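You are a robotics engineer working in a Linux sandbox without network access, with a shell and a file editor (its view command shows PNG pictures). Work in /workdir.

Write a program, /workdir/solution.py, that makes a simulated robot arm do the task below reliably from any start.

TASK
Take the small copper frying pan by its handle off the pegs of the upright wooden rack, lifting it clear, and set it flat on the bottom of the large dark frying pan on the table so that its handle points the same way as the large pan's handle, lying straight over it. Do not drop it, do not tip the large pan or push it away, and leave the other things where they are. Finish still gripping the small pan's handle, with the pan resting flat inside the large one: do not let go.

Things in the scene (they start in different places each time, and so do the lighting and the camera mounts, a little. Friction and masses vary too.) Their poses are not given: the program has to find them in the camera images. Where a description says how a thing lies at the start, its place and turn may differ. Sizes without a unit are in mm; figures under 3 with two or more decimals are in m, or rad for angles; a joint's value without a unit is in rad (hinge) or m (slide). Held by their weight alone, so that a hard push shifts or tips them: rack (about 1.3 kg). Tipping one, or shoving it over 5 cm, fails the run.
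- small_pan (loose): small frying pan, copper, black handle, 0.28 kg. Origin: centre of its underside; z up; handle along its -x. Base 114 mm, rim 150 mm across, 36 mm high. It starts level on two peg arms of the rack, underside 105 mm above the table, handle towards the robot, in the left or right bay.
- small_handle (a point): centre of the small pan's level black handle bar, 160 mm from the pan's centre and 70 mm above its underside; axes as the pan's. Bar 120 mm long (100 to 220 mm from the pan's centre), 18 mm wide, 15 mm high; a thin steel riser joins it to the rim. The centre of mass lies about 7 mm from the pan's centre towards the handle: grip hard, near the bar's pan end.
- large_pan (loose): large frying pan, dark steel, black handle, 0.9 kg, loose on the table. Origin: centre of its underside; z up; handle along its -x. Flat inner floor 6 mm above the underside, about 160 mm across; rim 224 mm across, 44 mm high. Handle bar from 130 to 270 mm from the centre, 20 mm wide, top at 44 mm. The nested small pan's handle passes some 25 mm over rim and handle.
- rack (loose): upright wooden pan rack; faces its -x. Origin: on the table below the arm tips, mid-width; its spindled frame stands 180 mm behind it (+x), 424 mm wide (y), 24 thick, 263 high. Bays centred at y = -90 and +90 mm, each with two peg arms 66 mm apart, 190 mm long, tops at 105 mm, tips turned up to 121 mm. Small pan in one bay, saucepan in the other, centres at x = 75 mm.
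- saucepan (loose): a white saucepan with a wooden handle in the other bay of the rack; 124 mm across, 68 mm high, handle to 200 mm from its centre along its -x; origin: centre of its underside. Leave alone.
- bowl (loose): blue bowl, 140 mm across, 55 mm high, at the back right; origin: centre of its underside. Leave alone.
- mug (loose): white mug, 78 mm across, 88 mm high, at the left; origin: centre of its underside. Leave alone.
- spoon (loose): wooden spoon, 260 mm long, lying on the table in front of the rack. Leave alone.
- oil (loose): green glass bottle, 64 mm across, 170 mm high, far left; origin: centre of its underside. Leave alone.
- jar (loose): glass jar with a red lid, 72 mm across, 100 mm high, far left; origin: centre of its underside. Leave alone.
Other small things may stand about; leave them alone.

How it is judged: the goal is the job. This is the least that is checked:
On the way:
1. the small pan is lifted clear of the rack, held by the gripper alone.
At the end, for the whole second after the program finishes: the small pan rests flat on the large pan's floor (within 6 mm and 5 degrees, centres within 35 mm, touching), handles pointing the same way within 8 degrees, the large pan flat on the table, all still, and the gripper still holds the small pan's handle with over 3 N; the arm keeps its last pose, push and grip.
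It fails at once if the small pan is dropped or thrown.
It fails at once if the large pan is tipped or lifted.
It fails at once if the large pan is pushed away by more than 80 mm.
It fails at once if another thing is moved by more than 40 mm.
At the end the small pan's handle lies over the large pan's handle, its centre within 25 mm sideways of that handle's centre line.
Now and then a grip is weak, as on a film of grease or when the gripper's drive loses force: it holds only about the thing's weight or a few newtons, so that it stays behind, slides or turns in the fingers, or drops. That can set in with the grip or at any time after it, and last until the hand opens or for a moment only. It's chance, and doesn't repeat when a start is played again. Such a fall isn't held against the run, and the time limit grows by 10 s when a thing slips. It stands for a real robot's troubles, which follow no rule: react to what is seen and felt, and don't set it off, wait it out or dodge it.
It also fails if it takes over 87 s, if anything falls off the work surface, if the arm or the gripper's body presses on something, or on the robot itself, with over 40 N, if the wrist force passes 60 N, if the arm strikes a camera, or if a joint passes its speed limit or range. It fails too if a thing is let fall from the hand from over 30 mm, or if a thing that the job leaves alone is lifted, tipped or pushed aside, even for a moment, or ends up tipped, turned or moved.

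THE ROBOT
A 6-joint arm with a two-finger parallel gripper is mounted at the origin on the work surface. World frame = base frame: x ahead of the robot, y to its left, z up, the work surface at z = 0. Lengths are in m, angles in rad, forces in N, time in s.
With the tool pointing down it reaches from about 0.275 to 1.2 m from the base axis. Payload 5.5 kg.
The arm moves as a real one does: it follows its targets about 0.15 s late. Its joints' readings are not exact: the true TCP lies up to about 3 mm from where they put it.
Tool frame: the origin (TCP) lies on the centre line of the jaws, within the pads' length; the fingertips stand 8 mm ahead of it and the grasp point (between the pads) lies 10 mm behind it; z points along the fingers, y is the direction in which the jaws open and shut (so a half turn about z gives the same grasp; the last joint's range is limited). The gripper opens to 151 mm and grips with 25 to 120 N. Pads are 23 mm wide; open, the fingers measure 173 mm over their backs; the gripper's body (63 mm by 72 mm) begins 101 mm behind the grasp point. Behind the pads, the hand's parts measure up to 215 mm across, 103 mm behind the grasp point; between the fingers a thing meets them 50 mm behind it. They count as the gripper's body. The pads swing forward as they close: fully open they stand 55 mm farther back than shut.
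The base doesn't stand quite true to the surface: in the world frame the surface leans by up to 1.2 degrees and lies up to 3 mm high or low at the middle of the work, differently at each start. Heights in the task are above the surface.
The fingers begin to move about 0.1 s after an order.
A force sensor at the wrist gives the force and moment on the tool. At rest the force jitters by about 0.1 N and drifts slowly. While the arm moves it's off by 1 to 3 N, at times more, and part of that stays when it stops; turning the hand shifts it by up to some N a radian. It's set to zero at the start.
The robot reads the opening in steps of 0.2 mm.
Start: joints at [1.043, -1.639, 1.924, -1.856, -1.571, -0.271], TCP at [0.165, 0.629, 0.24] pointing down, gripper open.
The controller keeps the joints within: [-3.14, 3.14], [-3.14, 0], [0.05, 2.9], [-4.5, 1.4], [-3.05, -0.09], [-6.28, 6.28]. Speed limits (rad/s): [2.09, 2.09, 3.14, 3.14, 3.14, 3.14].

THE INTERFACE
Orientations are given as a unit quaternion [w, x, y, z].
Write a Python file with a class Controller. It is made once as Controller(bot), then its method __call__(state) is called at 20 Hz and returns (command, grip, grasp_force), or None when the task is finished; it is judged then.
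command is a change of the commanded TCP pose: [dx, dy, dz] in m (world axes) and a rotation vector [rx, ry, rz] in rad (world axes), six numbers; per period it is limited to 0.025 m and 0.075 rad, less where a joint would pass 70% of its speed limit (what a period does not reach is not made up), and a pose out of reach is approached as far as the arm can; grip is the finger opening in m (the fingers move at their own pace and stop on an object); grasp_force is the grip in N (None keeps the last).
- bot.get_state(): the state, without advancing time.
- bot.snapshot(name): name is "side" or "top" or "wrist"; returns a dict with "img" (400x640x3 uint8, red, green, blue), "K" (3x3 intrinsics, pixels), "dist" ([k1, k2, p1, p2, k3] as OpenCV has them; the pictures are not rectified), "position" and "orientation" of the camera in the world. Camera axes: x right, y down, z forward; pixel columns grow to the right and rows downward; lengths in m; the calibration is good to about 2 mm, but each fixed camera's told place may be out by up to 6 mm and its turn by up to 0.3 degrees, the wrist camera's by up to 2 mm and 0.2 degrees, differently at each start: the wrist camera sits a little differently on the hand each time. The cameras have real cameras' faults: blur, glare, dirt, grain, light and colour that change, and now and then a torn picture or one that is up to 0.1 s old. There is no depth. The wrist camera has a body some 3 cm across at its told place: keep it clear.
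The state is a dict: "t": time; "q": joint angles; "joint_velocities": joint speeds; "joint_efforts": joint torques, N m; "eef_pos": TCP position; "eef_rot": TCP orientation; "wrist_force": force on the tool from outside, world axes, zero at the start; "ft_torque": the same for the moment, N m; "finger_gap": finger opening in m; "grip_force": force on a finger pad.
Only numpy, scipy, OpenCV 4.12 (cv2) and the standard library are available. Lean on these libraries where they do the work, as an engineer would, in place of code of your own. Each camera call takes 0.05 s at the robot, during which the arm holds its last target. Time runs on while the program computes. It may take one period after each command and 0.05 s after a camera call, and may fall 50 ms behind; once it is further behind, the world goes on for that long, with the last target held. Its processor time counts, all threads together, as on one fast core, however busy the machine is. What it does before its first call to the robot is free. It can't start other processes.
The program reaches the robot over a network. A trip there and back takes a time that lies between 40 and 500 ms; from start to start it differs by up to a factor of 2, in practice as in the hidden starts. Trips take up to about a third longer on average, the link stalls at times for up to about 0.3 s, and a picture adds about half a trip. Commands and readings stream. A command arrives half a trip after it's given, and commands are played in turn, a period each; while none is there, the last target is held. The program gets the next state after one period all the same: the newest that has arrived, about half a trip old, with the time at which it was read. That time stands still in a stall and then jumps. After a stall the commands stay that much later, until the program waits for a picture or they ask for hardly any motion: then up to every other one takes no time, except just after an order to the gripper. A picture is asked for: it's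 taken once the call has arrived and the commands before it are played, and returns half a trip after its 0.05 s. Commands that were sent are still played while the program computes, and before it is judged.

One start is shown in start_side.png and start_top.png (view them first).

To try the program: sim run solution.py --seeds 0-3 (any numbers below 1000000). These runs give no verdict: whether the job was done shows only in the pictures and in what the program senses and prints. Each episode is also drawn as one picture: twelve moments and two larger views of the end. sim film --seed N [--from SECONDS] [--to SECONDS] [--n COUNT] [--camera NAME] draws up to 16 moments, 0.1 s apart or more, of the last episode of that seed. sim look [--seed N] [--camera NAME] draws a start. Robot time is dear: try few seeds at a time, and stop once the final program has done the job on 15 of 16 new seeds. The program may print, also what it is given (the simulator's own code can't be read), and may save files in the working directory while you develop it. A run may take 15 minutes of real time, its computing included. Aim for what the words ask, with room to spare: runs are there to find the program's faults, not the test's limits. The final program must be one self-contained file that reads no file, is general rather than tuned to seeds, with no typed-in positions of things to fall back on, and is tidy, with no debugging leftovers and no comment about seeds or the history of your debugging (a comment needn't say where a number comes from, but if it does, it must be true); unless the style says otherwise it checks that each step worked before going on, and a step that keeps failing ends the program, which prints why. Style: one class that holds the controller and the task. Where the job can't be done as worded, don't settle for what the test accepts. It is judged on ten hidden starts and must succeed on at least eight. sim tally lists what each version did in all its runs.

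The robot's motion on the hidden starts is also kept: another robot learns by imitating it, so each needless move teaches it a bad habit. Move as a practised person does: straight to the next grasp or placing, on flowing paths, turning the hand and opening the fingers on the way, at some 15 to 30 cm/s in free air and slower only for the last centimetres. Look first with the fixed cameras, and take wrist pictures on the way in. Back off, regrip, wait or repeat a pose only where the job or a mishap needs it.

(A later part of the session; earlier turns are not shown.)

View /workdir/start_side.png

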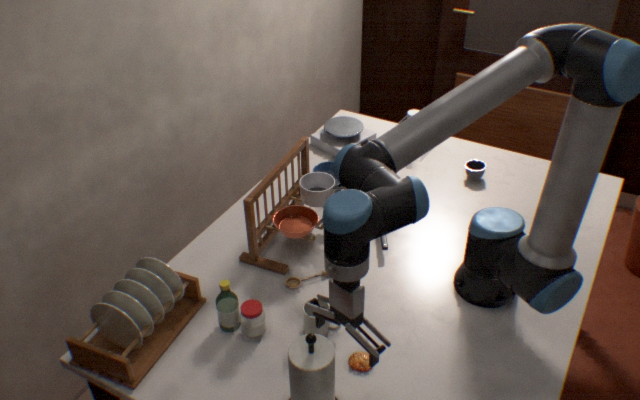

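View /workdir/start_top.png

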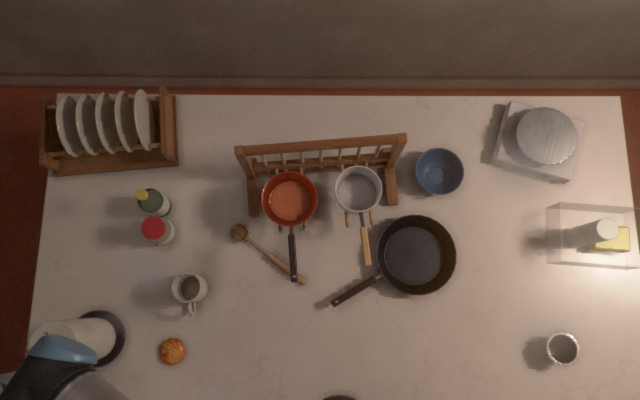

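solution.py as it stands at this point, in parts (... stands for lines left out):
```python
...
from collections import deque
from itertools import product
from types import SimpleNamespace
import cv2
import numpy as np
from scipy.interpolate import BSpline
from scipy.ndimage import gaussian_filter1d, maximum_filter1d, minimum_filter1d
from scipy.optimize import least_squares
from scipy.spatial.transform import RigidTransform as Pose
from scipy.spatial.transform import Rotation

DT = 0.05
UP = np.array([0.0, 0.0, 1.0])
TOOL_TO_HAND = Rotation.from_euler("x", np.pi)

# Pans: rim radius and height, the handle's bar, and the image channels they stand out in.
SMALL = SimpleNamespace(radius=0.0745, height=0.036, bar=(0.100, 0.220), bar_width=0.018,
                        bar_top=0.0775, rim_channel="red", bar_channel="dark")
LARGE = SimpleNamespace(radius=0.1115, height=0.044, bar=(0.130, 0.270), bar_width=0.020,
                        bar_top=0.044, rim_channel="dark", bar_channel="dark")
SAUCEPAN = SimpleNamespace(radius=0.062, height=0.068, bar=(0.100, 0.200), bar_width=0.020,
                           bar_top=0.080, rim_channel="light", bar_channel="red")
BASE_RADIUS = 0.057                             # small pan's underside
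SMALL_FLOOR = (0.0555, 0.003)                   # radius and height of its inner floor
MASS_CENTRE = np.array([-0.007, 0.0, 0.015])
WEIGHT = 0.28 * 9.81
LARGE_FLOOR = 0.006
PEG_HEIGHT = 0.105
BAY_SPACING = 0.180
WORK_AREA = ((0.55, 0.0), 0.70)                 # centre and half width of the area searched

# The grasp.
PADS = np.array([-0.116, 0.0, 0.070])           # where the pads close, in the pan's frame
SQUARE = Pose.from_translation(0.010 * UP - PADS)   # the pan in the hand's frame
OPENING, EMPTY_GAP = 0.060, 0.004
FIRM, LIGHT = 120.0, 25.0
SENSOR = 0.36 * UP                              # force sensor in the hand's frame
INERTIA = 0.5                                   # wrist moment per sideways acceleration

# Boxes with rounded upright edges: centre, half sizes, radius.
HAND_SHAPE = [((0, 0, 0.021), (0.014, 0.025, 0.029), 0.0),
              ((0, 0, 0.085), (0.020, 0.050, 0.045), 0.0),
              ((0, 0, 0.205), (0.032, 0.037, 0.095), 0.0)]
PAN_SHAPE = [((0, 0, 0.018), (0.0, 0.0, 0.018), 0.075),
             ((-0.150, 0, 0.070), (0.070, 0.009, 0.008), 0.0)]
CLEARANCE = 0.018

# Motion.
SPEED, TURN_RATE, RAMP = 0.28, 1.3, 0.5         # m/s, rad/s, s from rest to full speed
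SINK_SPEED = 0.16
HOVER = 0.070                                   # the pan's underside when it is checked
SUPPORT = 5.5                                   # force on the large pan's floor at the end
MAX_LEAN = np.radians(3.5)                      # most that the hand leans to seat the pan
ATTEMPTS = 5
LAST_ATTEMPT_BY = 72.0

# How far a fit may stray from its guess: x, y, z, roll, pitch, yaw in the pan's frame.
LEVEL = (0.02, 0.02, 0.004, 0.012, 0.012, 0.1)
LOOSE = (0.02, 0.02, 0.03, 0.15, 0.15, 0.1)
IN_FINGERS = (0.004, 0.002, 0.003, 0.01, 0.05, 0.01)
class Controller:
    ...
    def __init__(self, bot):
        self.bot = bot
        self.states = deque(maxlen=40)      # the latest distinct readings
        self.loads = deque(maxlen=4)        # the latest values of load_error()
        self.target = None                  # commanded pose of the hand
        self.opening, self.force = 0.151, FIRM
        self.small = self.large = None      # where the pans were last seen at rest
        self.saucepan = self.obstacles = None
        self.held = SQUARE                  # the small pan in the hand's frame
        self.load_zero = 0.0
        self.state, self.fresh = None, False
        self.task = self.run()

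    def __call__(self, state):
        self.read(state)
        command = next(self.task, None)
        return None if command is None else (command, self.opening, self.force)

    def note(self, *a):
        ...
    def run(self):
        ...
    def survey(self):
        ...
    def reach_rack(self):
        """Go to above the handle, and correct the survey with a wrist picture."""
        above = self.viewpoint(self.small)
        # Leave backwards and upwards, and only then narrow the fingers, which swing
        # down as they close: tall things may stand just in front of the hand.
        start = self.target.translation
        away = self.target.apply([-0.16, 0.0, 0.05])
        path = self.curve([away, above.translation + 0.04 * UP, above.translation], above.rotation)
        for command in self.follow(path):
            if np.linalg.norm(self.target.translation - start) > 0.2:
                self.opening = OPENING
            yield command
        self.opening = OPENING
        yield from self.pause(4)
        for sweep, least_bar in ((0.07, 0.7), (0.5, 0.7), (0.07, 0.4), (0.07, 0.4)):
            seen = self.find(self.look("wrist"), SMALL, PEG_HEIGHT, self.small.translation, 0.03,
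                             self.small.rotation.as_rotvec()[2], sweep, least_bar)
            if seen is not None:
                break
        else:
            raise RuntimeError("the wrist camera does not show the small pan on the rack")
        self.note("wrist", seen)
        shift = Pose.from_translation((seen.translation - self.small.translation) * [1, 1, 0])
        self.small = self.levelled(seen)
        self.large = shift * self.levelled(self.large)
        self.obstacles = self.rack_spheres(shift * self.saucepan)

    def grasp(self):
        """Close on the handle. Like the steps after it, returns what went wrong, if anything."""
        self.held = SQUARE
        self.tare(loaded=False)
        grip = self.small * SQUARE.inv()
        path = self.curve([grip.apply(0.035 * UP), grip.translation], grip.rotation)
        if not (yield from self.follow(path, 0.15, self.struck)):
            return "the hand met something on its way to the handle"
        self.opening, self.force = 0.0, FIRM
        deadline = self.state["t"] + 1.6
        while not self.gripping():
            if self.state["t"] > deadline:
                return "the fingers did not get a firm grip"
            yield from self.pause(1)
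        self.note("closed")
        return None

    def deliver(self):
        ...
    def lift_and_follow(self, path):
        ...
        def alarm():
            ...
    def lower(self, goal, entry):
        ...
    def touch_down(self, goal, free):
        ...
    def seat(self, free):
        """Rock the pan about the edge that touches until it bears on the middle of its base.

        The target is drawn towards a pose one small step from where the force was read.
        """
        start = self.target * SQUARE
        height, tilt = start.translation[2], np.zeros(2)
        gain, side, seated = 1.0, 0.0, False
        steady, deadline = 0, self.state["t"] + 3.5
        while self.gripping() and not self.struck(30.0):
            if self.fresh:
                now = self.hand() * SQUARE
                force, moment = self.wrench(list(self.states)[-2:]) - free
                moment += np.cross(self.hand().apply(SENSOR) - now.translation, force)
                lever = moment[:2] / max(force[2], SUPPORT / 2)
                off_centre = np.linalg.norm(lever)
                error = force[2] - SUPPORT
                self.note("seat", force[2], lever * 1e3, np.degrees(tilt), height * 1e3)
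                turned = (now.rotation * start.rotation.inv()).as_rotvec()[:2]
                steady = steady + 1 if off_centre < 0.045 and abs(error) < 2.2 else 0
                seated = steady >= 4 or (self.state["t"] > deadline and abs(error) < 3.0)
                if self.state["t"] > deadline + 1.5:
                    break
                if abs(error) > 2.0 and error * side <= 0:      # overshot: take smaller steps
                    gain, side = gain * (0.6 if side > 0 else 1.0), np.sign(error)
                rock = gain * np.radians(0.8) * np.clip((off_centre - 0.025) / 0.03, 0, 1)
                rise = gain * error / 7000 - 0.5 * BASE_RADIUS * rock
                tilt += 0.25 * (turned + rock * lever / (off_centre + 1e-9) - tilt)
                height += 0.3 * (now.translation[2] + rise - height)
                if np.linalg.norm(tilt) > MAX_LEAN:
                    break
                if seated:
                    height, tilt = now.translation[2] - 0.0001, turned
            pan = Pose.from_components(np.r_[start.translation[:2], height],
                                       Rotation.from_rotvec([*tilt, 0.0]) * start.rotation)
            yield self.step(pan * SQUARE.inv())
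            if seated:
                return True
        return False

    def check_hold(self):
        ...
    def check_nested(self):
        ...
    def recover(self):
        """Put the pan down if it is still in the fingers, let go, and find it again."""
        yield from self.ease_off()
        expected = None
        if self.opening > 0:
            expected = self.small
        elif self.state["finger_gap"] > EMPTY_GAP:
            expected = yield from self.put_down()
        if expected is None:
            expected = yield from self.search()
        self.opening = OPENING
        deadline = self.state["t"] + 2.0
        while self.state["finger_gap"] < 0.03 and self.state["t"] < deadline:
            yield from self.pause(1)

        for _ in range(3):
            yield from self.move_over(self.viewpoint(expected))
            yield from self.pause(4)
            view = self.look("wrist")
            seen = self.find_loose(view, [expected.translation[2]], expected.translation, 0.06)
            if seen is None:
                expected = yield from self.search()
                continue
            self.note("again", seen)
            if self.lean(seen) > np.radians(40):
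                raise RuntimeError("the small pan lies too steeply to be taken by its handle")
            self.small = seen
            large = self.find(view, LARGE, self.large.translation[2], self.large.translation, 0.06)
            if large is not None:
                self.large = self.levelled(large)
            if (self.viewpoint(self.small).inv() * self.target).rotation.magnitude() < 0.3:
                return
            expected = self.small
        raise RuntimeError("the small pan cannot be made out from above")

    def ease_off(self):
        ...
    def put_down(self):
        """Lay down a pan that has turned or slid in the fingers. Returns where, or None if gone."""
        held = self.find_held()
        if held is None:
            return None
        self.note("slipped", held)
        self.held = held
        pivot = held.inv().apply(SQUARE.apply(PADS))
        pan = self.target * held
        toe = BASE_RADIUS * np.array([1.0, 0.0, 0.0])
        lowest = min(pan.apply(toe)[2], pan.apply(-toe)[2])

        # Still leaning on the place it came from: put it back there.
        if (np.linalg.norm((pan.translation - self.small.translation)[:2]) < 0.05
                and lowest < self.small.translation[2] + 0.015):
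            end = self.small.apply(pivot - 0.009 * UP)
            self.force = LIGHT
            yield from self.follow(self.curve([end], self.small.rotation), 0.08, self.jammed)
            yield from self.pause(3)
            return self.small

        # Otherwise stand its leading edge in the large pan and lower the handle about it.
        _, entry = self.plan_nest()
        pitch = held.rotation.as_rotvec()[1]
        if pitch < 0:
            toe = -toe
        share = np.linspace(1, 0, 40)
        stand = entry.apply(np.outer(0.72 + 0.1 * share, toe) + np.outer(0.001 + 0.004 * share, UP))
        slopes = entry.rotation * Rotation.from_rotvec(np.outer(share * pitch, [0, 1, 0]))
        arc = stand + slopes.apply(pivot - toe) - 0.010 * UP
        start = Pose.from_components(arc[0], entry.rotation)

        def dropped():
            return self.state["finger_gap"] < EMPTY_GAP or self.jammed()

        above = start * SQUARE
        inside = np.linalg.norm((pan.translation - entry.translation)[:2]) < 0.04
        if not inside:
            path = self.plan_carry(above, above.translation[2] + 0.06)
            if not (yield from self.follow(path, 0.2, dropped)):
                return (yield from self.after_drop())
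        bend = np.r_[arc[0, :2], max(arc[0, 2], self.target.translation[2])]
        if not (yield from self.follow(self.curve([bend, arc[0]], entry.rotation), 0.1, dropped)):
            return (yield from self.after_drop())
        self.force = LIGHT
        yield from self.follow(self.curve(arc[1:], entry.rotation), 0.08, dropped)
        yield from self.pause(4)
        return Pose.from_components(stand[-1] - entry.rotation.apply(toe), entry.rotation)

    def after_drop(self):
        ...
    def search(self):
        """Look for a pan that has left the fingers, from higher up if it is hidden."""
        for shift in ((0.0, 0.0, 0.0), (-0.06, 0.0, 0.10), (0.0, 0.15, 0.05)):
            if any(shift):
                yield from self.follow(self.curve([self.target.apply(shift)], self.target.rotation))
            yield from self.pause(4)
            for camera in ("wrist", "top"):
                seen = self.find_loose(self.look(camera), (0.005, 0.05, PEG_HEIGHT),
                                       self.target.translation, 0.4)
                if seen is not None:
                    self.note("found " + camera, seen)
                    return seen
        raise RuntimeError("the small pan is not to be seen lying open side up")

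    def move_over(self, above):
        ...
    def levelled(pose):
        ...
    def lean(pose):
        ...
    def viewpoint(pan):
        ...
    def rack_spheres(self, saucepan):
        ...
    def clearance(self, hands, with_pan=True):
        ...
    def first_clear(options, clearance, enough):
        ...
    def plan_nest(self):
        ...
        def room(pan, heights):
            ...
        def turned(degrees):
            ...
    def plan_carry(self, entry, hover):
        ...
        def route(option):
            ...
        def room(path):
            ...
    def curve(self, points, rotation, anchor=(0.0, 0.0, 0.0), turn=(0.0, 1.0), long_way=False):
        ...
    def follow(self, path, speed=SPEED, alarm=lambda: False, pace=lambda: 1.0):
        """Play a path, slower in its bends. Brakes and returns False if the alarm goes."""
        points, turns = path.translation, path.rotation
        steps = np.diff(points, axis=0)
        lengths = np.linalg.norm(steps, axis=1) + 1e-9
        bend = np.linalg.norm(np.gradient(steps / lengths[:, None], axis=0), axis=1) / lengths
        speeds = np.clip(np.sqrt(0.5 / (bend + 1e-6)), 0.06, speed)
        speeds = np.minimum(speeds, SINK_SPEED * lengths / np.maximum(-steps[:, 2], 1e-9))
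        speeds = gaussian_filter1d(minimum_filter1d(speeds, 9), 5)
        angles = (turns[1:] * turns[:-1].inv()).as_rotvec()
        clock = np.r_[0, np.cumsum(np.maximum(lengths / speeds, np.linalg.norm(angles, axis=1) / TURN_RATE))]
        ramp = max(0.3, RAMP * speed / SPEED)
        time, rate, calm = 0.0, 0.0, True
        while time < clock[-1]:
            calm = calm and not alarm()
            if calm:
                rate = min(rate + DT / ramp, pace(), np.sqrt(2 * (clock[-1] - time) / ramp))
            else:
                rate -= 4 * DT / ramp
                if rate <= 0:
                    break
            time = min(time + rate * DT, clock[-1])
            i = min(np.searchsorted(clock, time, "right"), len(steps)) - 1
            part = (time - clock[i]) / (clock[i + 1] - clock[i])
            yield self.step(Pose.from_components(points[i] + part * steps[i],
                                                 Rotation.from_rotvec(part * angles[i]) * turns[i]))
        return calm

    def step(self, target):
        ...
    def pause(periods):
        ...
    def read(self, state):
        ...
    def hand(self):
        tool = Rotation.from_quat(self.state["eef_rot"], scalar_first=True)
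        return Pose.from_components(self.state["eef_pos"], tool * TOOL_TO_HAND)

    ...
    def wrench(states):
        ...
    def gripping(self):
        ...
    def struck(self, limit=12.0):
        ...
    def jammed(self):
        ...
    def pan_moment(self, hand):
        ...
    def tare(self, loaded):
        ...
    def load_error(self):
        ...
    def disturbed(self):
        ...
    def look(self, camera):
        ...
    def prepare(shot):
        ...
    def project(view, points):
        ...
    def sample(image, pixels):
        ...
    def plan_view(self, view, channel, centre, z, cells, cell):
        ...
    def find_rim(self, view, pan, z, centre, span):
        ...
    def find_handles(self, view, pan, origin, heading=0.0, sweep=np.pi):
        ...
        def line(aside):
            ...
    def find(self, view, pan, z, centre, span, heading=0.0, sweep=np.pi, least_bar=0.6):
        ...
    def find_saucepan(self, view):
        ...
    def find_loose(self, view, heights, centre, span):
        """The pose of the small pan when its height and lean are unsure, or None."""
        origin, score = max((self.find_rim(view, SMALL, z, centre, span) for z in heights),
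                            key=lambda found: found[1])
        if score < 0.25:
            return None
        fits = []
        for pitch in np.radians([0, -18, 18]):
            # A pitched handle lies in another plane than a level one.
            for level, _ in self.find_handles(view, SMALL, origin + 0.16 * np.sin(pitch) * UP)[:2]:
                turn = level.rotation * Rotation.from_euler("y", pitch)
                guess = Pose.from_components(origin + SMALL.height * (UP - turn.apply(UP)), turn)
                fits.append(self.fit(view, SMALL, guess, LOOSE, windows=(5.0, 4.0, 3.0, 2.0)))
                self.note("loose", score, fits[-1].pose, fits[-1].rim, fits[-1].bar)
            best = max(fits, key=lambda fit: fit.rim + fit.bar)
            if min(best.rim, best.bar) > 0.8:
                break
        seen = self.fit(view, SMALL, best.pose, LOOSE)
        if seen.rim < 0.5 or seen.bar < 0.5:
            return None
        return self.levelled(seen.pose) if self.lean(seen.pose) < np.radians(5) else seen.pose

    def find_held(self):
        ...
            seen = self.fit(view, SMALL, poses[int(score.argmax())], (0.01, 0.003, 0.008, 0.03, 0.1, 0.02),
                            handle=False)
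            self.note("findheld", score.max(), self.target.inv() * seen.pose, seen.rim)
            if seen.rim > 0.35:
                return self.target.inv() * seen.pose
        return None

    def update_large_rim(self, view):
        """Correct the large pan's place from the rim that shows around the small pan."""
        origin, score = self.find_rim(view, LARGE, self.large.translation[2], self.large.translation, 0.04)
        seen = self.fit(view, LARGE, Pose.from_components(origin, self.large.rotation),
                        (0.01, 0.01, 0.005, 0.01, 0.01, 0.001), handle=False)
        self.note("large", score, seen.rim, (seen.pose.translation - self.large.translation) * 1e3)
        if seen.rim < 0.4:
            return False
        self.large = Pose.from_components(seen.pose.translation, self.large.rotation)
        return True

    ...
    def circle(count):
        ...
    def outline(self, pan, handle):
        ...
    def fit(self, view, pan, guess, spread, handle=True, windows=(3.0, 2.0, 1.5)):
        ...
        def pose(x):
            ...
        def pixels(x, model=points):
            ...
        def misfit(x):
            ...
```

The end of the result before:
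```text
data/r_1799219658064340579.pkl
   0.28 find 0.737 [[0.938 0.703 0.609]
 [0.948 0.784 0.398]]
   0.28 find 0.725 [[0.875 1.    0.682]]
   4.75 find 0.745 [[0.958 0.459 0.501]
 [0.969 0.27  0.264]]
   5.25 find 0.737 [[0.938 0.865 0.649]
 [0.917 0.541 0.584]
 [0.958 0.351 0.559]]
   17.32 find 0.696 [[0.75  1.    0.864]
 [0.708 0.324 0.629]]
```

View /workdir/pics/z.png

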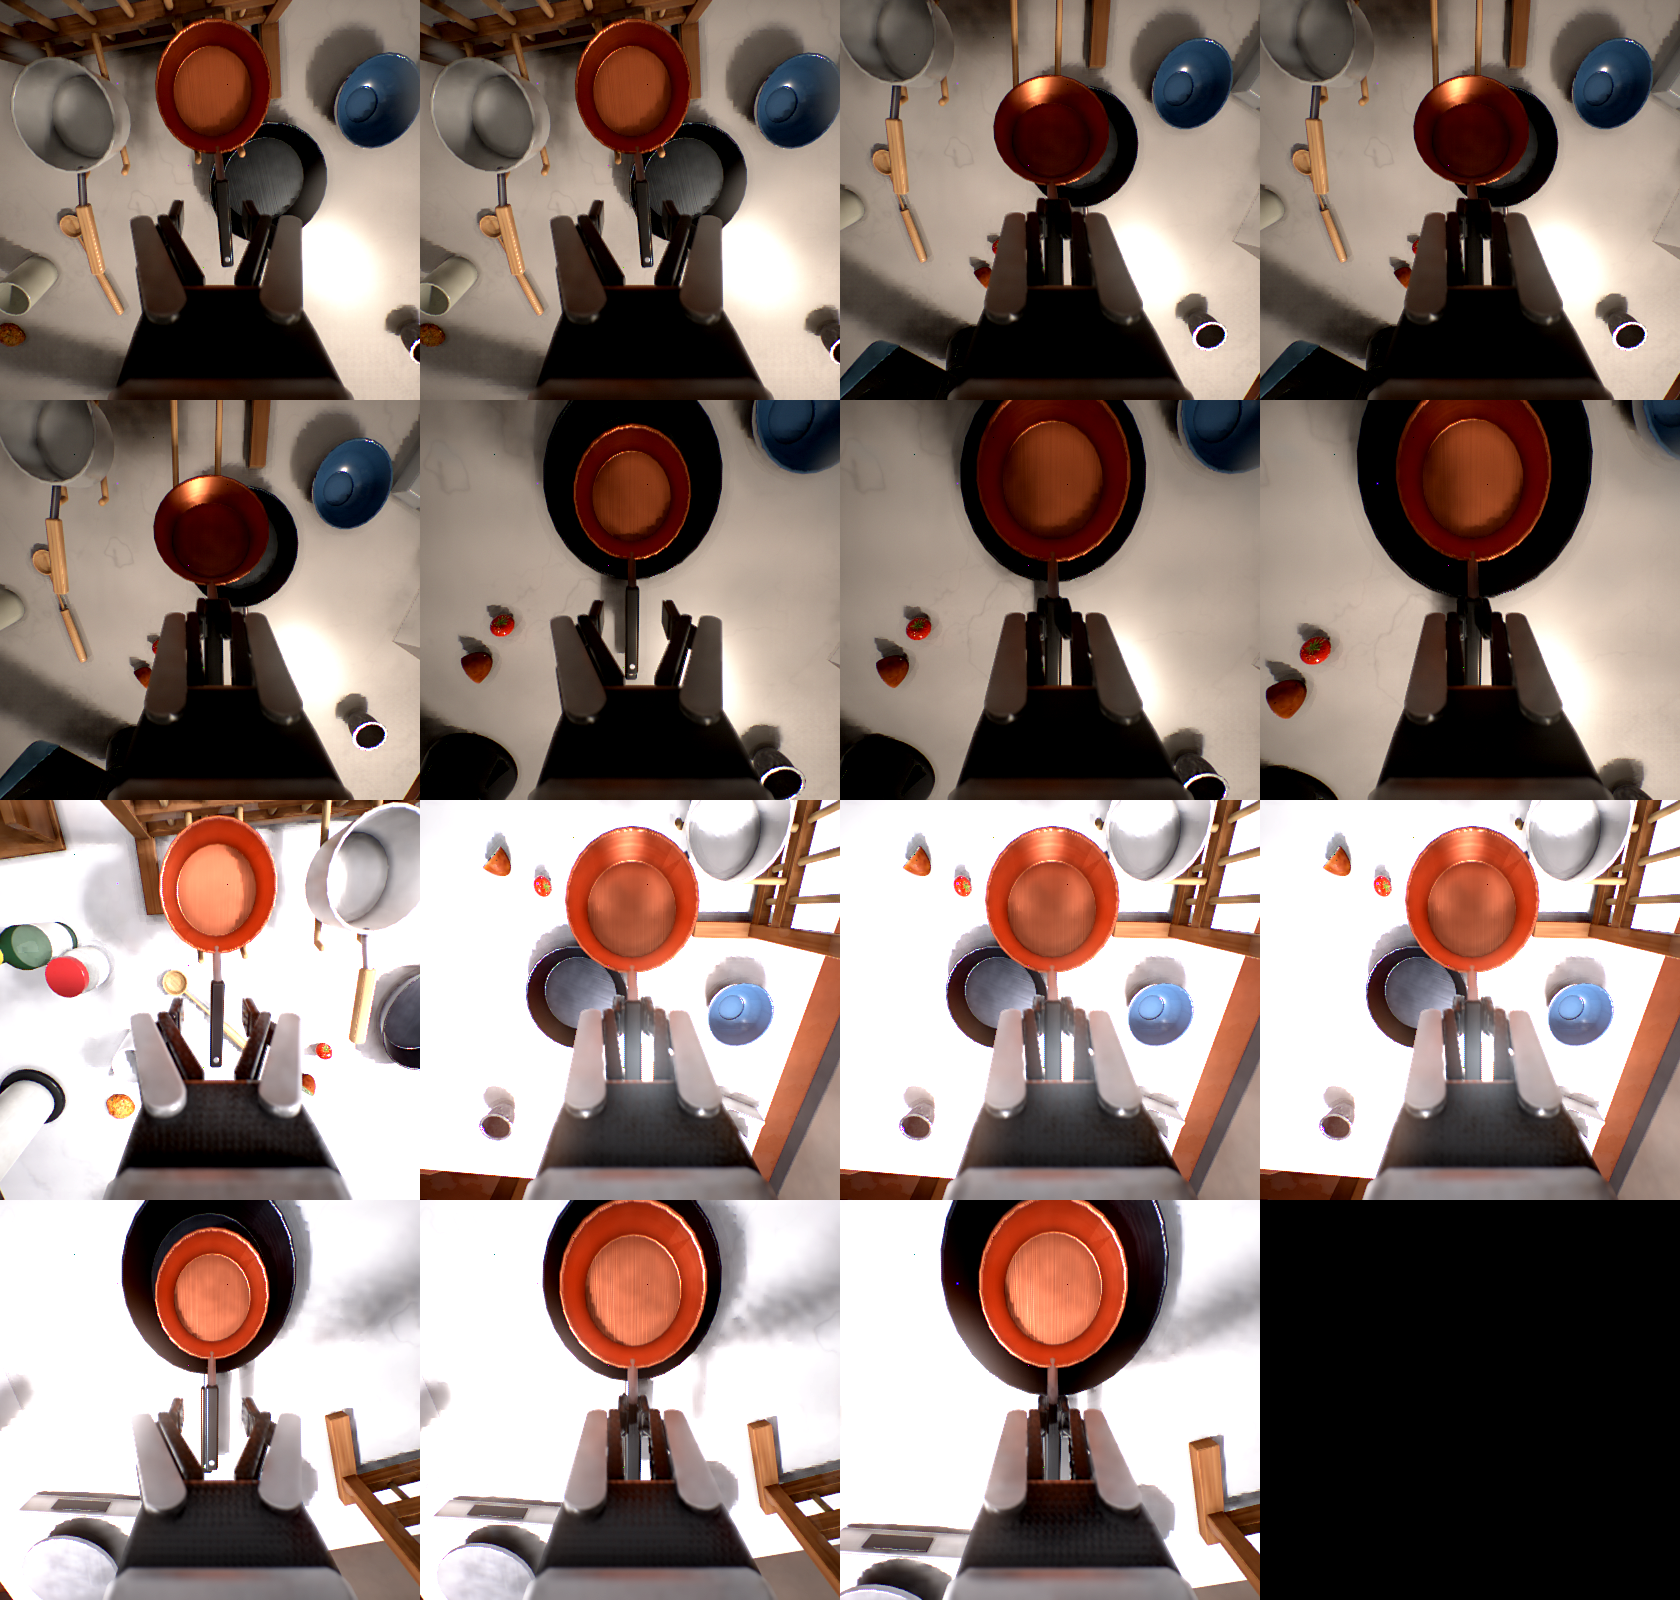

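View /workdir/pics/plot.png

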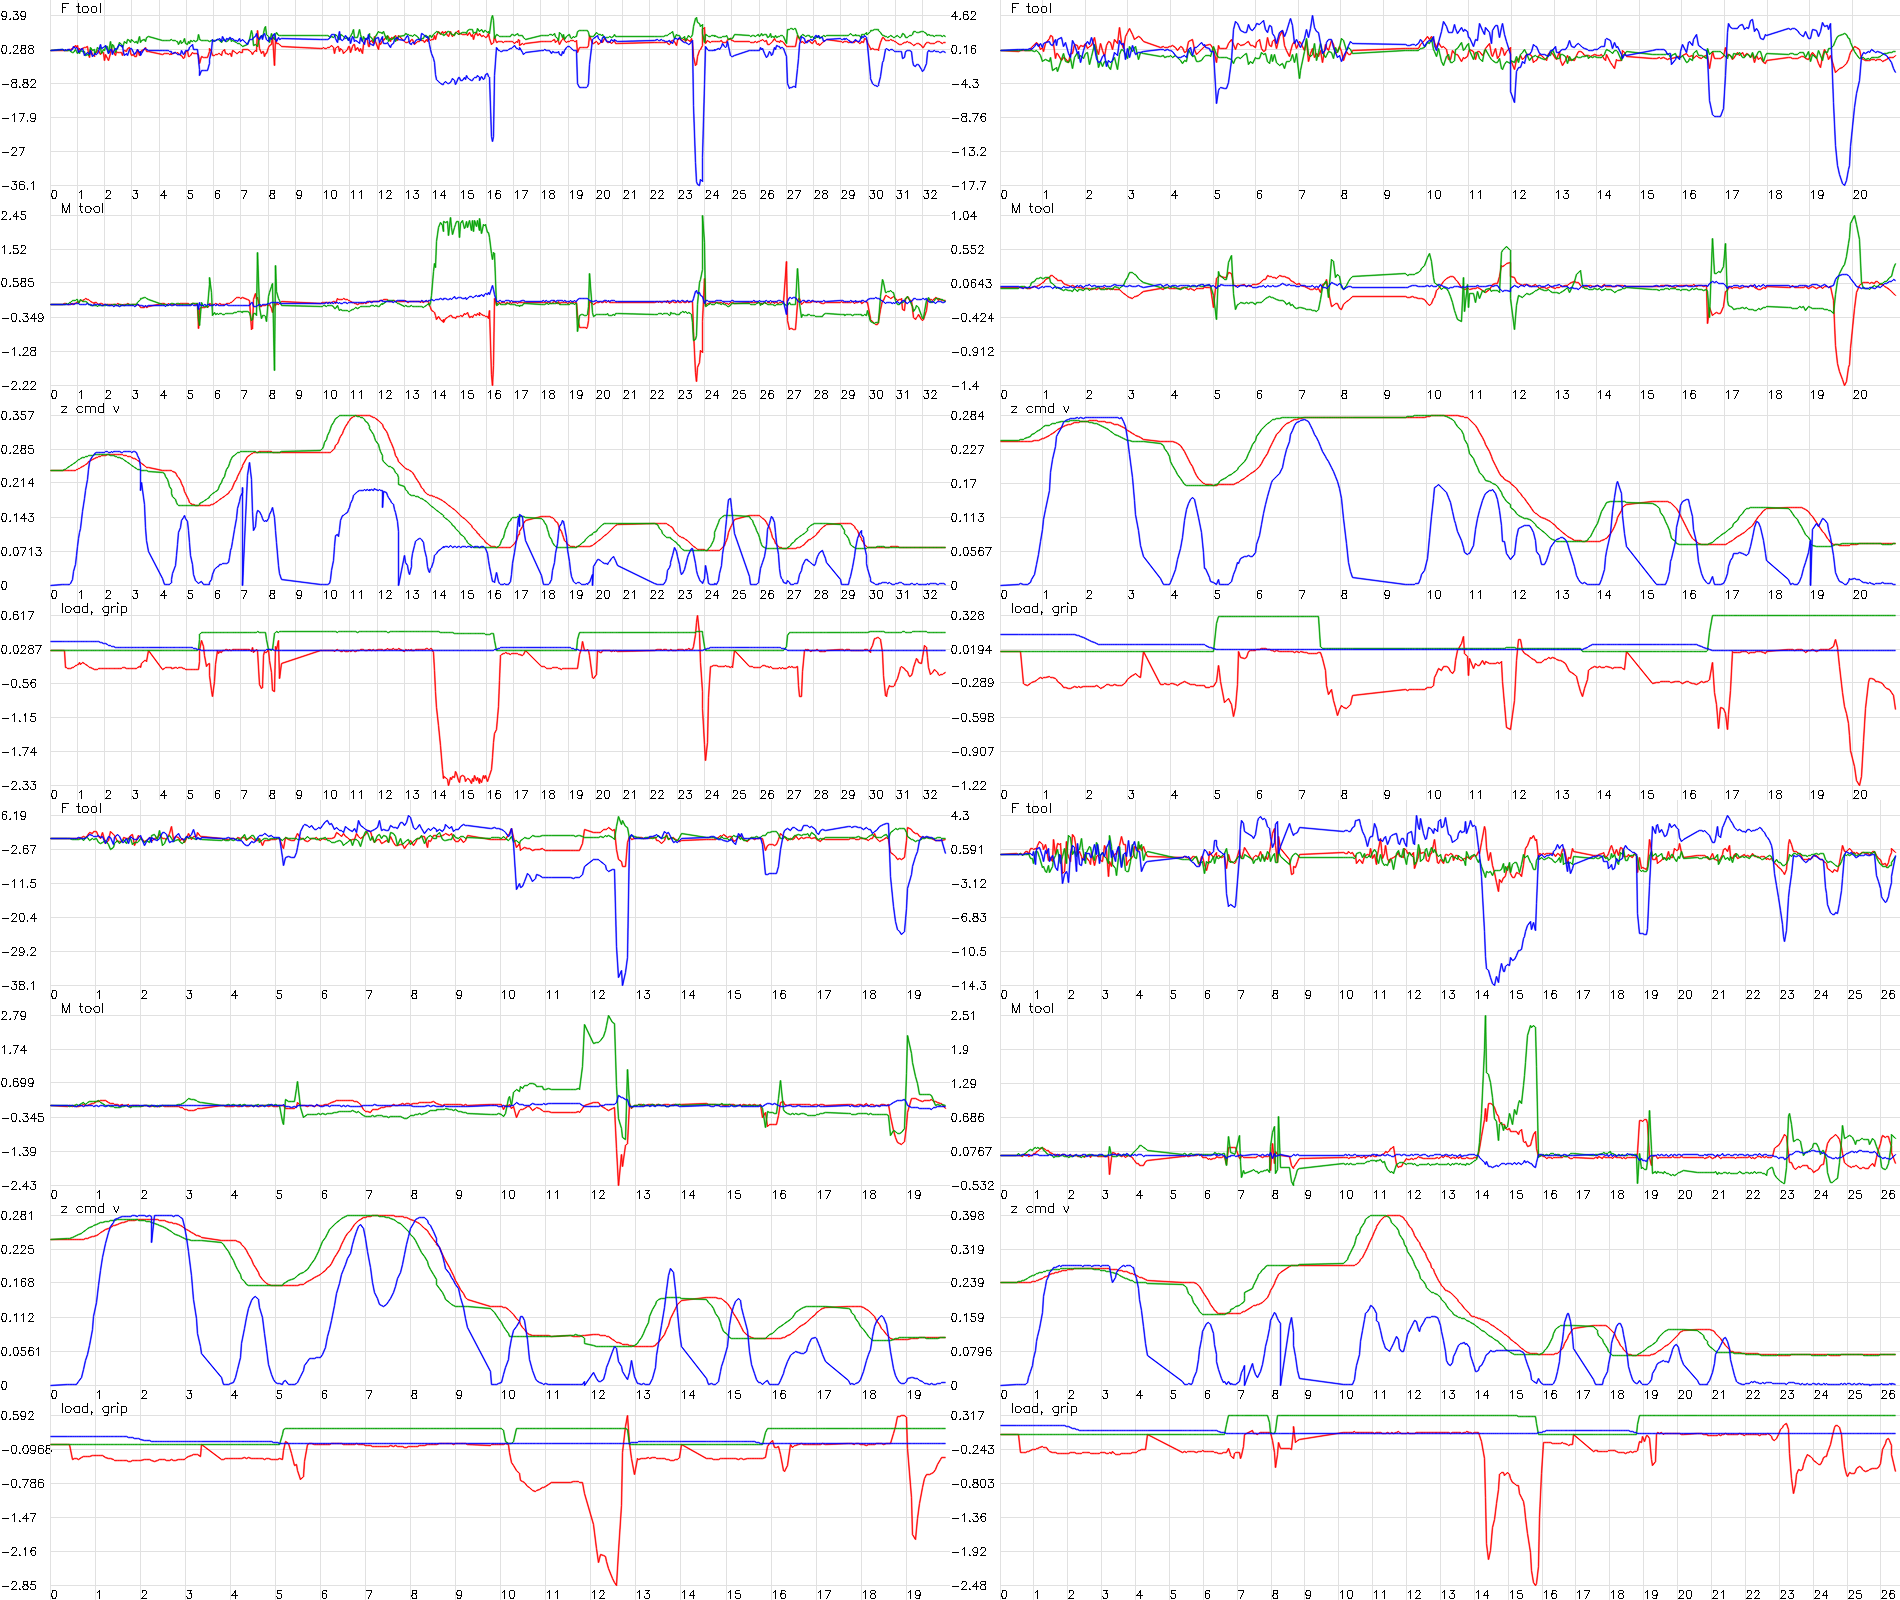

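```bash
cd /workdir; python3 - <<'E'
s=open('solution.py').read()
def rep(a,b,n=1):
    global s
    assert s.count(a)==n,(s.count(a),a); s=s.replace(a,b)
rep('''        return self.levelled(seen.pose) if self.lean(seen.pose) < np.radians(5) else seen.pose
''','''        if self.lean(seen.pose) > np.radians(6):
            return seen.pose
        # A level pan stands on the table, in the large pan or on the pegs.
        level = self.levelled(seen.pose)
        inside = np.linalg.norm((level.translation - self.large.translation)[:2]) < 0.04
        supports = np.array([self.large.translation[2] + inside * LARGE_FLOOR, self.pegs])
        rise = min(supports - level.translation[2], key=abs)
        if abs(rise) < 0.02:
            level = self.fit(view, SMALL, Pose.from_translation(rise * UP) * level, SUPPORTED).pose
        return self.levelled(level)
''')
rep("LOOSE = (","SUPPORTED = (0.02, 0.02, 0.0015, 0.006, 0.006, 0.1)\nLOOSE = (")
rep("        self.small = self.levelled(seen)\n        self.large = shift","        self.small = self.levelled(seen)\n        self.pegs = self.small.translation[2]\n        self.large = shift")
rep("self.saucepan = self.obstacles = None","self.saucepan = self.obstacles = self.pegs = None")
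rep('''        for sweep, least_bar in ((0.07, 0.7), (0.5, 0.7), (0.07, 0.4), (0.07, 0.4)):''','''        for least_bar in (0.7, 0.6, 0.5, 0.4):''')
rep("self.small.rotation.as_rotvec()[2], sweep, least_bar)","self.small.rotation.as_rotvec()[2], 0.3, least_bar)")
rep("            self.force = LIGHT\n","")
rep("        self.force = LIGHT\n","")
rep("FIRM, LIGHT = 120.0, 25.0","GRIP_FORCE = 120.0")
rep("self.opening, self.force = 0.151, FIRM","self.opening = 0.151")
rep("self.opening, self.force = 0.0, FIRM","self.opening = 0.0")
rep("self.opening, self.force)","self.opening, GRIP_FORCE)")
rep("FIRM / 2","GRIP_FORCE / 2")
rep("end = self.small.apply(pivot - 0.009 * UP)","end = self.small.apply(pivot - 0.006 * UP)")
rep("np.outer(0.001 + 0.004 * share, UP))","0.007 * UP)")
rep("        return Pose.from_components(stand[-1] - entry.rotation.apply(toe), entry.rotation)","        return entry * Pose.from_translation(-0.28 * toe)")
open('solution.py','w').write(s)
E
cat > t5.py <<'E'
import pickle,glob,numpy as np,re
from solution import *
np.set_printoptions(precision=1,suppress=True,linewidth=200,sign=' ')
c=Controller(None)
for f in sorted(glob.glob('data/r_*')):
    L=pickle.load(open(f,'rb')); end=Pose.from_matrix(L['shots'][-1][2])*SQUARE
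    nz=float([l for t,g,l in L['notes'] if g=='nested'][0].strip(']').split()[-1])/1e3
    c.large=Pose.from_components(end.translation-nz*UP,end.rotation); c.pegs=.105
    for t,g,l in L['notes']:
        if g=='again':
            s=[s for s in L['shots'] if abs(s[3]-t)<.7][-1]; v=c.prepare(s[1])
            p=c.find_loose(v,[.006],end.translation,.06); print(l,'->',p.translation*1e3,'floor',c.large.translation[2]*1e3+6)
E
python3 t5.py
```

```text
17.88 again [ 471.2 -364.7   19.6][   0.     0.  -108.6] -> [ 473.1 -360.4    8.6] floor 9.544372949255036
25.51 again [ 471.2 -357.3   16.8][   0.     0.  -109.3] -> [ 476.5 -360.    10.3] floor 9.544372949255036
15.15 again [ 438.2 -234.7    7.1][  0.    0.  164.3] -> [ 443.1 -235.8   -1.4] floor -0.87525846279277
14.43 again [ 448.7 -398.2   15.9][   0.     0.  -109.2] -> [ 450.5 -398.1    8.4] floor 6.804980560040445
17.32 again [ 583.2 -176.1    9.2][ 0.   0.  16.9] -> [ 584.6 -175.     9.4] floor 9.04381391940233
```

```bash
cd /workdir; cat > ts.py <<'E'
import numpy as np,sys,re
from scipy.optimize import brentq
from multiprocessing import Pool
src=open('solution.py').read()
def trial(a):
    seed,reps=a; s=src
    for x,y in reps: assert x in s,x; s=s.replace(x,y)
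    g={}; exec(s,g); Pose,Rotation,SQUARE,UP=g['Pose'],g['Rotation'],g['SQUARE'],g['UP']
    rng=np.random.default_rng(seed); c=g['Controller'](None); delay=rng.integers(4,10)
    slope=rng.normal(0,.014,2); ang=np.arange(16)*np.pi/8; ring=.057*np.c_[np.cos(ang),np.sin(ang),0*ang]; bias=np.r_[rng.normal(0,.15,2),0]
    def contact(h):
        P=(h*SQUARE).apply(ring); gap0=P[:,2]-P[:,:2]@slope; d=ring[:,0]+.116
        f=lambda th:np.maximum(-(gap0+th*d),0)*6000
        th=brentq(lambda th:f(th)@d-34*th,-.1,.1); return P,f(th),th
    c.target=Pose.from_translation([0,0,.0055])*SQUARE.inv(); goal=Pose.identity()
    def task():
        fr=yield from c.touch_down(goal,np.zeros((2,3))); c.t0=c.state['t']
        c.ok=yield from c.seat(fr)
    c.task=task(); q=[c.target]*delay; p,r=c.target.translation,np.zeros(3); peak=0;end=None
    for k in range(400):
        u=q.pop(0); p=p+.35*(u.translation-p); r=r+.35*(u.rotation.as_rotvec()-r); h=Pose.from_components(p,Rotation.from_rotvec(r))
        P,f,th=contact(h); F=f.sum()*UP; M=np.cross(P-h.apply(.36*UP),np.outer(f,UP)).sum(0); peak=max(peak,F[2])
        st=dict(t=k*.05,eef_pos=p+rng.normal(0,2e-5,3)+F*2e-5,eef_rot=(h.rotation*g['TOOL_TO_HAND']).as_quat(scalar_first=True),wrist_force=F+rng.normal(0,.15,3)+bias*(F[2]>0),ft_torque=M+rng.normal(0,.01,3),grip_force=125,finger_gap=.011)
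        if end is None and c(st) is None: end=k
        if end and k>end+20: break
        q.append(c.target)
    tilt=np.hypot(r[0]-slope[1],r[1]-th+slope[0])
    return end*.05-c.t0,F[2],np.degrees(tilt),peak,c.ok
if __name__=='__main__':
  np.set_printoptions(precision=2,suppress=True,linewidth=200)
  R='rock = gain * np.radians(0.8) * np.clip((off_centre - 0.025) / 0.03, 0, 1)'; RI='rise = gain * error / 7000 - 0.5 * BASE_RADIUS * rock'
  V={'base':[]}
  for st in(.6,.9):
   for pv in(.7,1.0):
    for k in (7000,10000):
     V[st,pv,k]=[(R,f'rock = gain * np.radians({st}) * np.clip((off_centre - 0.025) / 0.03, 0, 1) * np.clip(1.5-error/3,0,1)'),(RI,f'rise = gain * error / {k} - {pv} * BASE_RADIUS * rock')]
  with Pool(4) as P:
    for n,reps in V.items():
        A=np.array(P.map(trial,[(i,reps) for i in range(60)]),float); print(n,'t',np.percentile(A[:,0],[50,90,100]),'F',np.percentile(A[:,1],[0,50,100]),'tilt',np.percentile(A[:,2],[50,100]),'peak',A[:,3].max().round(),A[:,4].mean())
E
python3 ts.py
```

```text
base t [1.2  2.25 3.6 ] F [3.01 4.58 7.6 ] tilt [0.2  1.67] peak 14.0 1.0
(0.6, 0.7, 7000) t [1.33 2.45 3.6 ] F [3.09 4.62 7.79] tilt [0.23 2.05] peak 14.0 1.0
(0.6, 0.7, 10000) t [1.3  2.71 3.6 ] F [3.25 4.98 7.6 ] tilt [0.23 2.1 ] peak 14.0 1.0
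(0.6, 1.0, 7000) t [1.3  2.71 3.6 ] F [3.45 5.19 7.6 ] tilt [0.24 2.13] peak 14.0 1.0
(0.6, 1.0, 10000) t [1.35 2.77 3.6 ] F [3.52 5.31 7.6 ] tilt [0.24 2.19] peak 14.0 1.0
(0.9, 0.7, 7000) t [1.18 2.72 3.35] F [3.17 4.62 7.71] tilt [0.24 1.92] peak 14.0 0.9833333333333333
(0.9, 0.7, 10000) t [1.23 2.86 3.6 ] F [3.24 4.77 7.6 ] tilt [0.27 1.97] peak 14.0 1.0
(0.9, 1.0, 7000) t [1.25 2.2  3.55] F [3.43 5.14 7.6 ] tilt [0.22 1.95] peak 14.0 0.9666666666666667
(0.9, 1.0, 10000) t [1.2  2.15 3.55] F [3.46 5.51 7.6 ] tilt [0.19 2.01] peak 14.0 0.9666666666666667
```

```bash
cd /workdir; python3 - <<'E'
s=open('solution.py').read()
def rep(a,b,n=1):
    global s
    assert s.count(a)==n,(s.count(a),a); s=s.replace(a,b)
rep('''                rise = gain * error / 7000 - 0.5 * BASE_RADIUS * rock
''','''                rock *= np.clip(1.5 - error / 3, 0, 1)          # a hard push tips the pan by itself
                rise = gain * error / 9000 - BASE_RADIUS * rock
''')
rep('''        clock = np.r_[0, np.cumsum(np.maximum(lengths / speeds, np.linalg.norm(angles, axis=1) / TURN_RATE))]
''','''        last_joint = angles[:, 2] - np.diff(np.unwrap(np.arctan2(points[:, 1], points[:, 0])))
        clock = np.r_[0, np.cumsum(np.max([lengths / speeds, np.linalg.norm(angles, axis=1) / TURN_RATE,
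                                           np.abs(last_joint) / LAST_JOINT_RATE], axis=0))]
''')
rep("SINK_SPEED = 0.16\n","SINK_SPEED, LAST_JOINT_RATE = 0.16, 1.9\n")
rep('''            large = self.find(view, LARGE, self.large.translation[2], self.large.translation, 0.06)
            if large is not None:
                self.large = self.levelled(large)
''','''            self.update_large(view)
''')
rep('''                seen = self.find_loose(self.look(camera), (0.005, 0.05, PEG_HEIGHT),
                                       self.target.translation, 0.4)
''','''                seen = self.find_loose(self.look(camera), (0.005, 0.05, self.pegs), self.target.translation, 0.4)
''')
rep('''    def update_large_rim(''','''    def update_large(self, view):
        """Follow a large pan that a fall has turned, unless the two handles could be confused."""
        bars = self.small.apply([-0.18, 0.0, 0.0]) - self.large.apply([-0.2, 0.0, 0.0])
        if np.linalg.norm(bars[:2]) > 0.1:
            seen = self.find(view, LARGE, self.large.translation[2], self.large.translation, 0.06,
                             self.large.rotation.as_rotvec()[2], 0.3, 0.8)
            if seen is not None:
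                self.note("large again", seen)
                self.large = self.levelled(seen)

    def update_large_rim(''')
open('solution.py','w').write(s)
E
cat > inj2.py <<'E'


_Dev = Controller
class Controller(_Dev):
    """Test harness: the first carry ends by leaving the pan somewhere else."""
    once = False
    def deliver(s):
        if s.once: return (yield from super().deliver())
        s.once = True
        spot = Pose.from_components(s.large.translation + OFF, s.large.rotation * Rotation.from_euler('z', YAW))
        yield from s.lift_and_follow(s.plan_carry(spot, .12))
        yield from s.follow(s.curve([spot.translation], spot.rotation, SQUARE.translation), .1)
        yield from s.pause(6); s.opening = OPENING; yield from s.pause(16)
        yield from s.follow(s.curve([s.target.translation + .12*UP, s.target.apply([0.03,.06,.17])], s.target.rotation*Rotation.from_euler('z',.4)))
        s.opening = 0.; yield from s.pause(16); s.note('left')
        return 'test drop'
E
mv data/r_* old/
mk(){ (cat solution.py devtail.py; echo "OFF,YAW=$2"; cat inj2.py) > $1; }
mk i1.py "[-.03,.25,.006],-1.5"; mk i2.py "[0,-.075,.05],.8"; mk i3.py "[.01,0,.012],1.6"
sim run i1.py --seeds 11 >o1 & sim run i2.py --seeds 13 >o2 & sim run i3.py --seeds 10 >o3; wait; cat o1 o2 o3
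```

```text
seed 11: ran (34.08 s, 1.02 s of it while the program computed)
  peaks (forces smoothed over 0.04 s; joint_speed as a share of its limit): {'wrist_N': 15.54, 'joint_speed': 0.46}
  printed:
    data/r_1799219840632654596.pkl
    0.25 top [676.1   4.  106. ][-0.  -0.3 -0.9] [ 481.4 -346.5   -0.8][-0.1 -0.3 51.6] [663.  173.9 105. ][ 0.   0.  -0.2]
    4.36 wrist [685.5   2.3 103.2][-0.1  0.1 -1. ]
    5.72 closed F=[-2.6  0.9  4.1] M=[ 0.142  0.391 -0.028] gap=0.0149 g=62 z=0.1634
    5.72 carry 0.025 0.18
    6.23 lifted 0.006 [-0.685 -0.598 -0.234 -0.044]
    12.37 left F=[-0.6  0.7  0.2] M=[-0.008 -0.016  0.003] gap=0.0000 g=0 z=0.2345
    Recovering: test drop.
    12.90 loose 0.778 [456.7 -99.7  -8.2][-0.2  4.1 77.3] 0.99 0.432
    12.90 loose 0.778 [457.3 -99.   -5.2][  1.4   3.3 122. ] 1.0 0.432
    12.90 loose 0.778 [ 455.5 -100.4  -24.4][-1.7 -8.8 77.7] 0.833 0.351
    12.90 loose 0.778 [ 455.2 -106.7  -37.4][ -1.6  -7.7 -30.7] 0.74 0.459
    12.90 loose 0.778 [458.8 -96.4  20.3][ 1.4 12.3 77.6] 0.865 0.405
    12.90 loose 0.778 [457.  -98.8  -4.7][ -2.4  -1.  -37.6] 1.0 0.351
    13.52 loose 0.322 [ 452.2 -101.   -25.3][-0.8  5.8 67.8] 0.458 0.541
    13.52 loose 0.322 [451.1 -97.9  -4.1][-1.7  2.8 73. ] 0.479 0.459
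    13.52 loose 0.322 [ 455.3 -100.   -37.2][-1.4 -4.7 68.5] 0.469 0.514
    13.52 loose 0.322 [453.7 -98.5 -22.6][-1.9 -5.  74.4] 0.469 0.486
    13.52 loose 0.322 [451.4 -98.9   7.4][  0.8   9.5 117.1] 0.448 0.378
    13.52 loose 0.322 [448.4 -98.5   9.6][-1.3 10.2 72.2] 0.458 0.432
    15.11 loose 0.795 [ 459.1 -102.3  -20.8][  1.3  -2.3 -34.8] 0.979 0.973
    15.11 loose 0.795 [458.9 -99.9  -7.5][-3.1  1.1 74.9] 0.979 0.459
    15.11 found wrist [ 455.9 -103.4  -27.5][  0.    0.  -35.1]
    18.35 loose 0.829 [458.  -98.2 -14.9][  1.8  -3.5 -35.4] 0.969 0.973
    18.35 loose 0.829 [457.6 -97.8  -7.1][-2.3 -4.  75.6] 0.896 0.378
    18.35 again [453.  -96.9 -22.1][  0.    0.  -35.2]
    19.88 closed F=[-2.   0.6  6.2] M=[-0.148  0.353 -0.043] gap=0.0141 g=121 z=0.0381
    19.88 carry 0.09 0.18
    20.45 lifted 0.007 [-0.442 -0.523 -0.299 -0.078]
    23.29 carried True [0.025 0.035 0.04  0.041]
    23.87 held [117.    1.1 -52.6][-0.1 -2.9  0.1] 0.469
    23.87 large 0.674 0.729 [ 0.11  -2.056  0.428]
    28.67 touch -0.013 69.0
    32.62 held [117.9   0.6 -53.5][-0.2 -2.3  0.1] 0.531
    32.62 large 0.581 0.625 [-0.822  0.453  0.367]
    32.62 nested [  0.155  -0.926 -10.286]
    32.62 end F=[-0.7 -0.1  1.2] M=[-0.151  0.115  0.006] gap=0.0141 g=123 z=0.0524
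    Done: the small pan rests flat in the large one, still gripped.
seed 11 drawn, picture: /workdir/pics/film_39_11.png
1 run
seed 13: ran (25.62 s, 0.52 s of it while the program computed)
  peaks (forces smoothed over 0.04 s; joint_speed as a share of its limit): {'wrist_N': 10.1, 'joint_speed': 0.44}
  printed:
    data/r_1799219840648788390.pkl
    0.23 top [722.9 212.9 105.2][ 0.2 -0.2  9.1] [ 559.4 -163.4   -1.5][-0.1 -0.  31.6] [735.5  29.2 105. ][0.  0.  2.4]
    3.95 wrist [721.4 209.5 106. ][0.3 0.7 9.2]
    5.30 closed F=[-1.   0.6  6.4] M=[-0.095  0.469 -0.018] gap=0.0131 g=91 z=0.1676
    5.30 carry 0.02 0.22
    5.85 lifted 0.006 [-0.608 -0.6   -0.424 -0.117]
    12.81 left F=[ 0.4 -0.4 -0.1] M=[-0.014 -0.011  0.011] gap=0.0000 g=0 z=0.2785
    Recovering: test drop.
    13.35 loose 0.897 [ 562.  -140.2    9. ][-1.   1.7 85.2] 0.99 1.0
    13.35 loose 0.897 [ 560.6 -141.3   14.2][ 0.1 -1.8 34.6] 0.979 0.432
    13.35 found wrist [ 562.6 -138.9    5.5][ 0.   0.  85.3]
    16.18 loose 0.882 [ 560.8 -139.8    5. ][-1.5  3.4 35. ] 0.948 0.459
    16.18 loose 0.882 [ 560.7 -139.5    1.9][-0.2  4.  85.8] 0.917 1.0
    16.18 again [ 560.6 -138.5    4.6][ 0.   0.  85.8]
    16.18 large again [ 557.8 -168.1   -2.6][-0.1  0.1 31.7]
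    17.74 closed F=[ 0.4 -2.6  9.3] M=[-0.207  0.159  0.038] gap=0.0133 g=96 z=0.0649
    18.33 lifted 0.009 [-0.841 -0.62  -0.3    0.026]
    19.59 carried True [-0.031 -0.025 -0.025 -0.023]
    20.21 held [114.6   0.2 -60.7][-0.1  2.7  0. ] 0.771
    20.21 large 0.705 0.75 [ 0.546 -0.064  2.474]
    22.84 touch 0.001 22.0
    24.17 held [115.3  -0.7 -59.8][-0.3  2.3 -0. ] 0.76
    24.17 large 0.622 0.667 [-0.485  0.628  0.88 ]
    24.17 nested [ 0.083 -0.79   5.199]
    24.17 end F=[1.2 0.6 1.1] M=[-0.073 -0.354 -0.055] gap=0.0115 g=126 z=0.0672
    Done: the small pan rests flat in the large one, still gripped.
seed 13 drawn, picture: /workdir/pics/film_37_13.png
1 run
seed 10: ran (30.86 s, 0.8 s of it while the program computed)
  peaks (forces smoothed over 0.04 s; joint_speed as a share of its limit): {'wrist_N': 8.4, 'joint_speed': 0.53}
  printed:
    data/r_1799219840629954142.pkl
    0.29 top [733.2 220.4 103.8][ 0.3 -0.   2.6] [ 495.9 -226.4   -0.7][  0.    0.2 -86.2] [725.3  30.6 105. ][ 0.   0.  -5.2]
    4.06 wrist [734.  223.5 105.4][0.3 0.4 3. ]
    5.67 closed F=[1.1 0.8 4. ] M=[ 0.141 -0.444 -0.002] gap=0.0117 g=125 z=0.1668
    5.67 carry 0.02 0.22
    6.36 lifted 0.008 [-0.756 -0.59  -0.328 -0.085]
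    13.37 left F=[ 0.2  0.5 -0.1] M=[-0.033  0.     0.008] gap=0.0010 g=0 z=0.2417
    Recovering: test drop.
    14.03 loose 0.876 [ 504.4 -220.8   20.1][ -0.2  -1.6 -84. ] 0.906 0.757
    14.03 loose 0.876 [ 505.7 -224.6    1.7][-2.   6.1  4.7] 0.875 0.73
    14.03 loose 0.876 [ 505.6 -224.     5.8][ -4.3  -3.1 -82. ] 0.833 0.459
    14.03 loose 0.876 [ 508.3 -235.5  -43.8][-0.1 -3.9  7.4] 0.958 0.514
    14.03 loose 0.876 [ 505.2 -222.4   10.6][ -3.9  -2.6 -82.3] 0.844 0.486
    14.03 loose 0.876 [ 504.9 -222.6   11. ][-4.8  4.4 -1.8] 0.833 0.459
    14.03 found wrist [ 504.2 -221.3    5.7][  0.    0.  -84.2]
    17.62 loose 0.886 [ 507.5 -221.1    9.6][ 1.2 -0.8  5. ] 0.979 1.0
    17.62 loose 0.886 [ 507.4 -221.2    9.5][  0.3   0.8 -84.6] 0.969 0.946
    17.62 again [ 507.2 -221.6    7.2][0.  0.  5.4]
    17.62 large again [ 500.9 -227.7   -0.4][ -0.1   0.8 -86.2]
    20.23 loose 0.857 [ 504.5 -222.6    8. ][1.  0.1 5.1] 0.938 1.0
    20.23 loose 0.857 [ 504.3 -222.5   10.4][  1.3  -0.7 -84.3] 0.875 0.73
    20.23 again [ 504.5 -222.9    8. ][0.  0.  5.5]
    20.23 large again [ 498.  -228.6   -0.1][ -0.    0.9 -86.2]
    21.77 closed F=[-1.   0.5  5.3] M=[0.098 0.325 0.15 ] gap=0.0149 g=63 z=0.0682
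    22.33 lifted 0.008 [-0.805 -0.546 -0.209 -0.055]
    24.06 carried True [-0.052 -0.052 -0.06  -0.061]
    24.65 held [114.2   0.9 -59.3][-0.2  0.6  0.1] 0.885
    24.65 large 0.684 0.729 [ 2.447  4.256 -1.431]
    26.88 touch 0.003 12.0
    29.38 held [115.4   1.1 -57.5][-0.1  0.   0.2] 0.885
    29.38 large 0.575 0.562 [ 0.087 -3.681 -1.355]
    29.38 nested [-3.679  0.157  8.983]
    29.38 end F=[1.6 0.3 0.3] M=[-0.02  -0.148 -0.005] gap=0.0115 g=125 z=0.0689
    Done: the small pan rests flat in the large one, still gripped.
seed 10 drawn, picture: /workdir/pics/film_38_10.png
1 run
```

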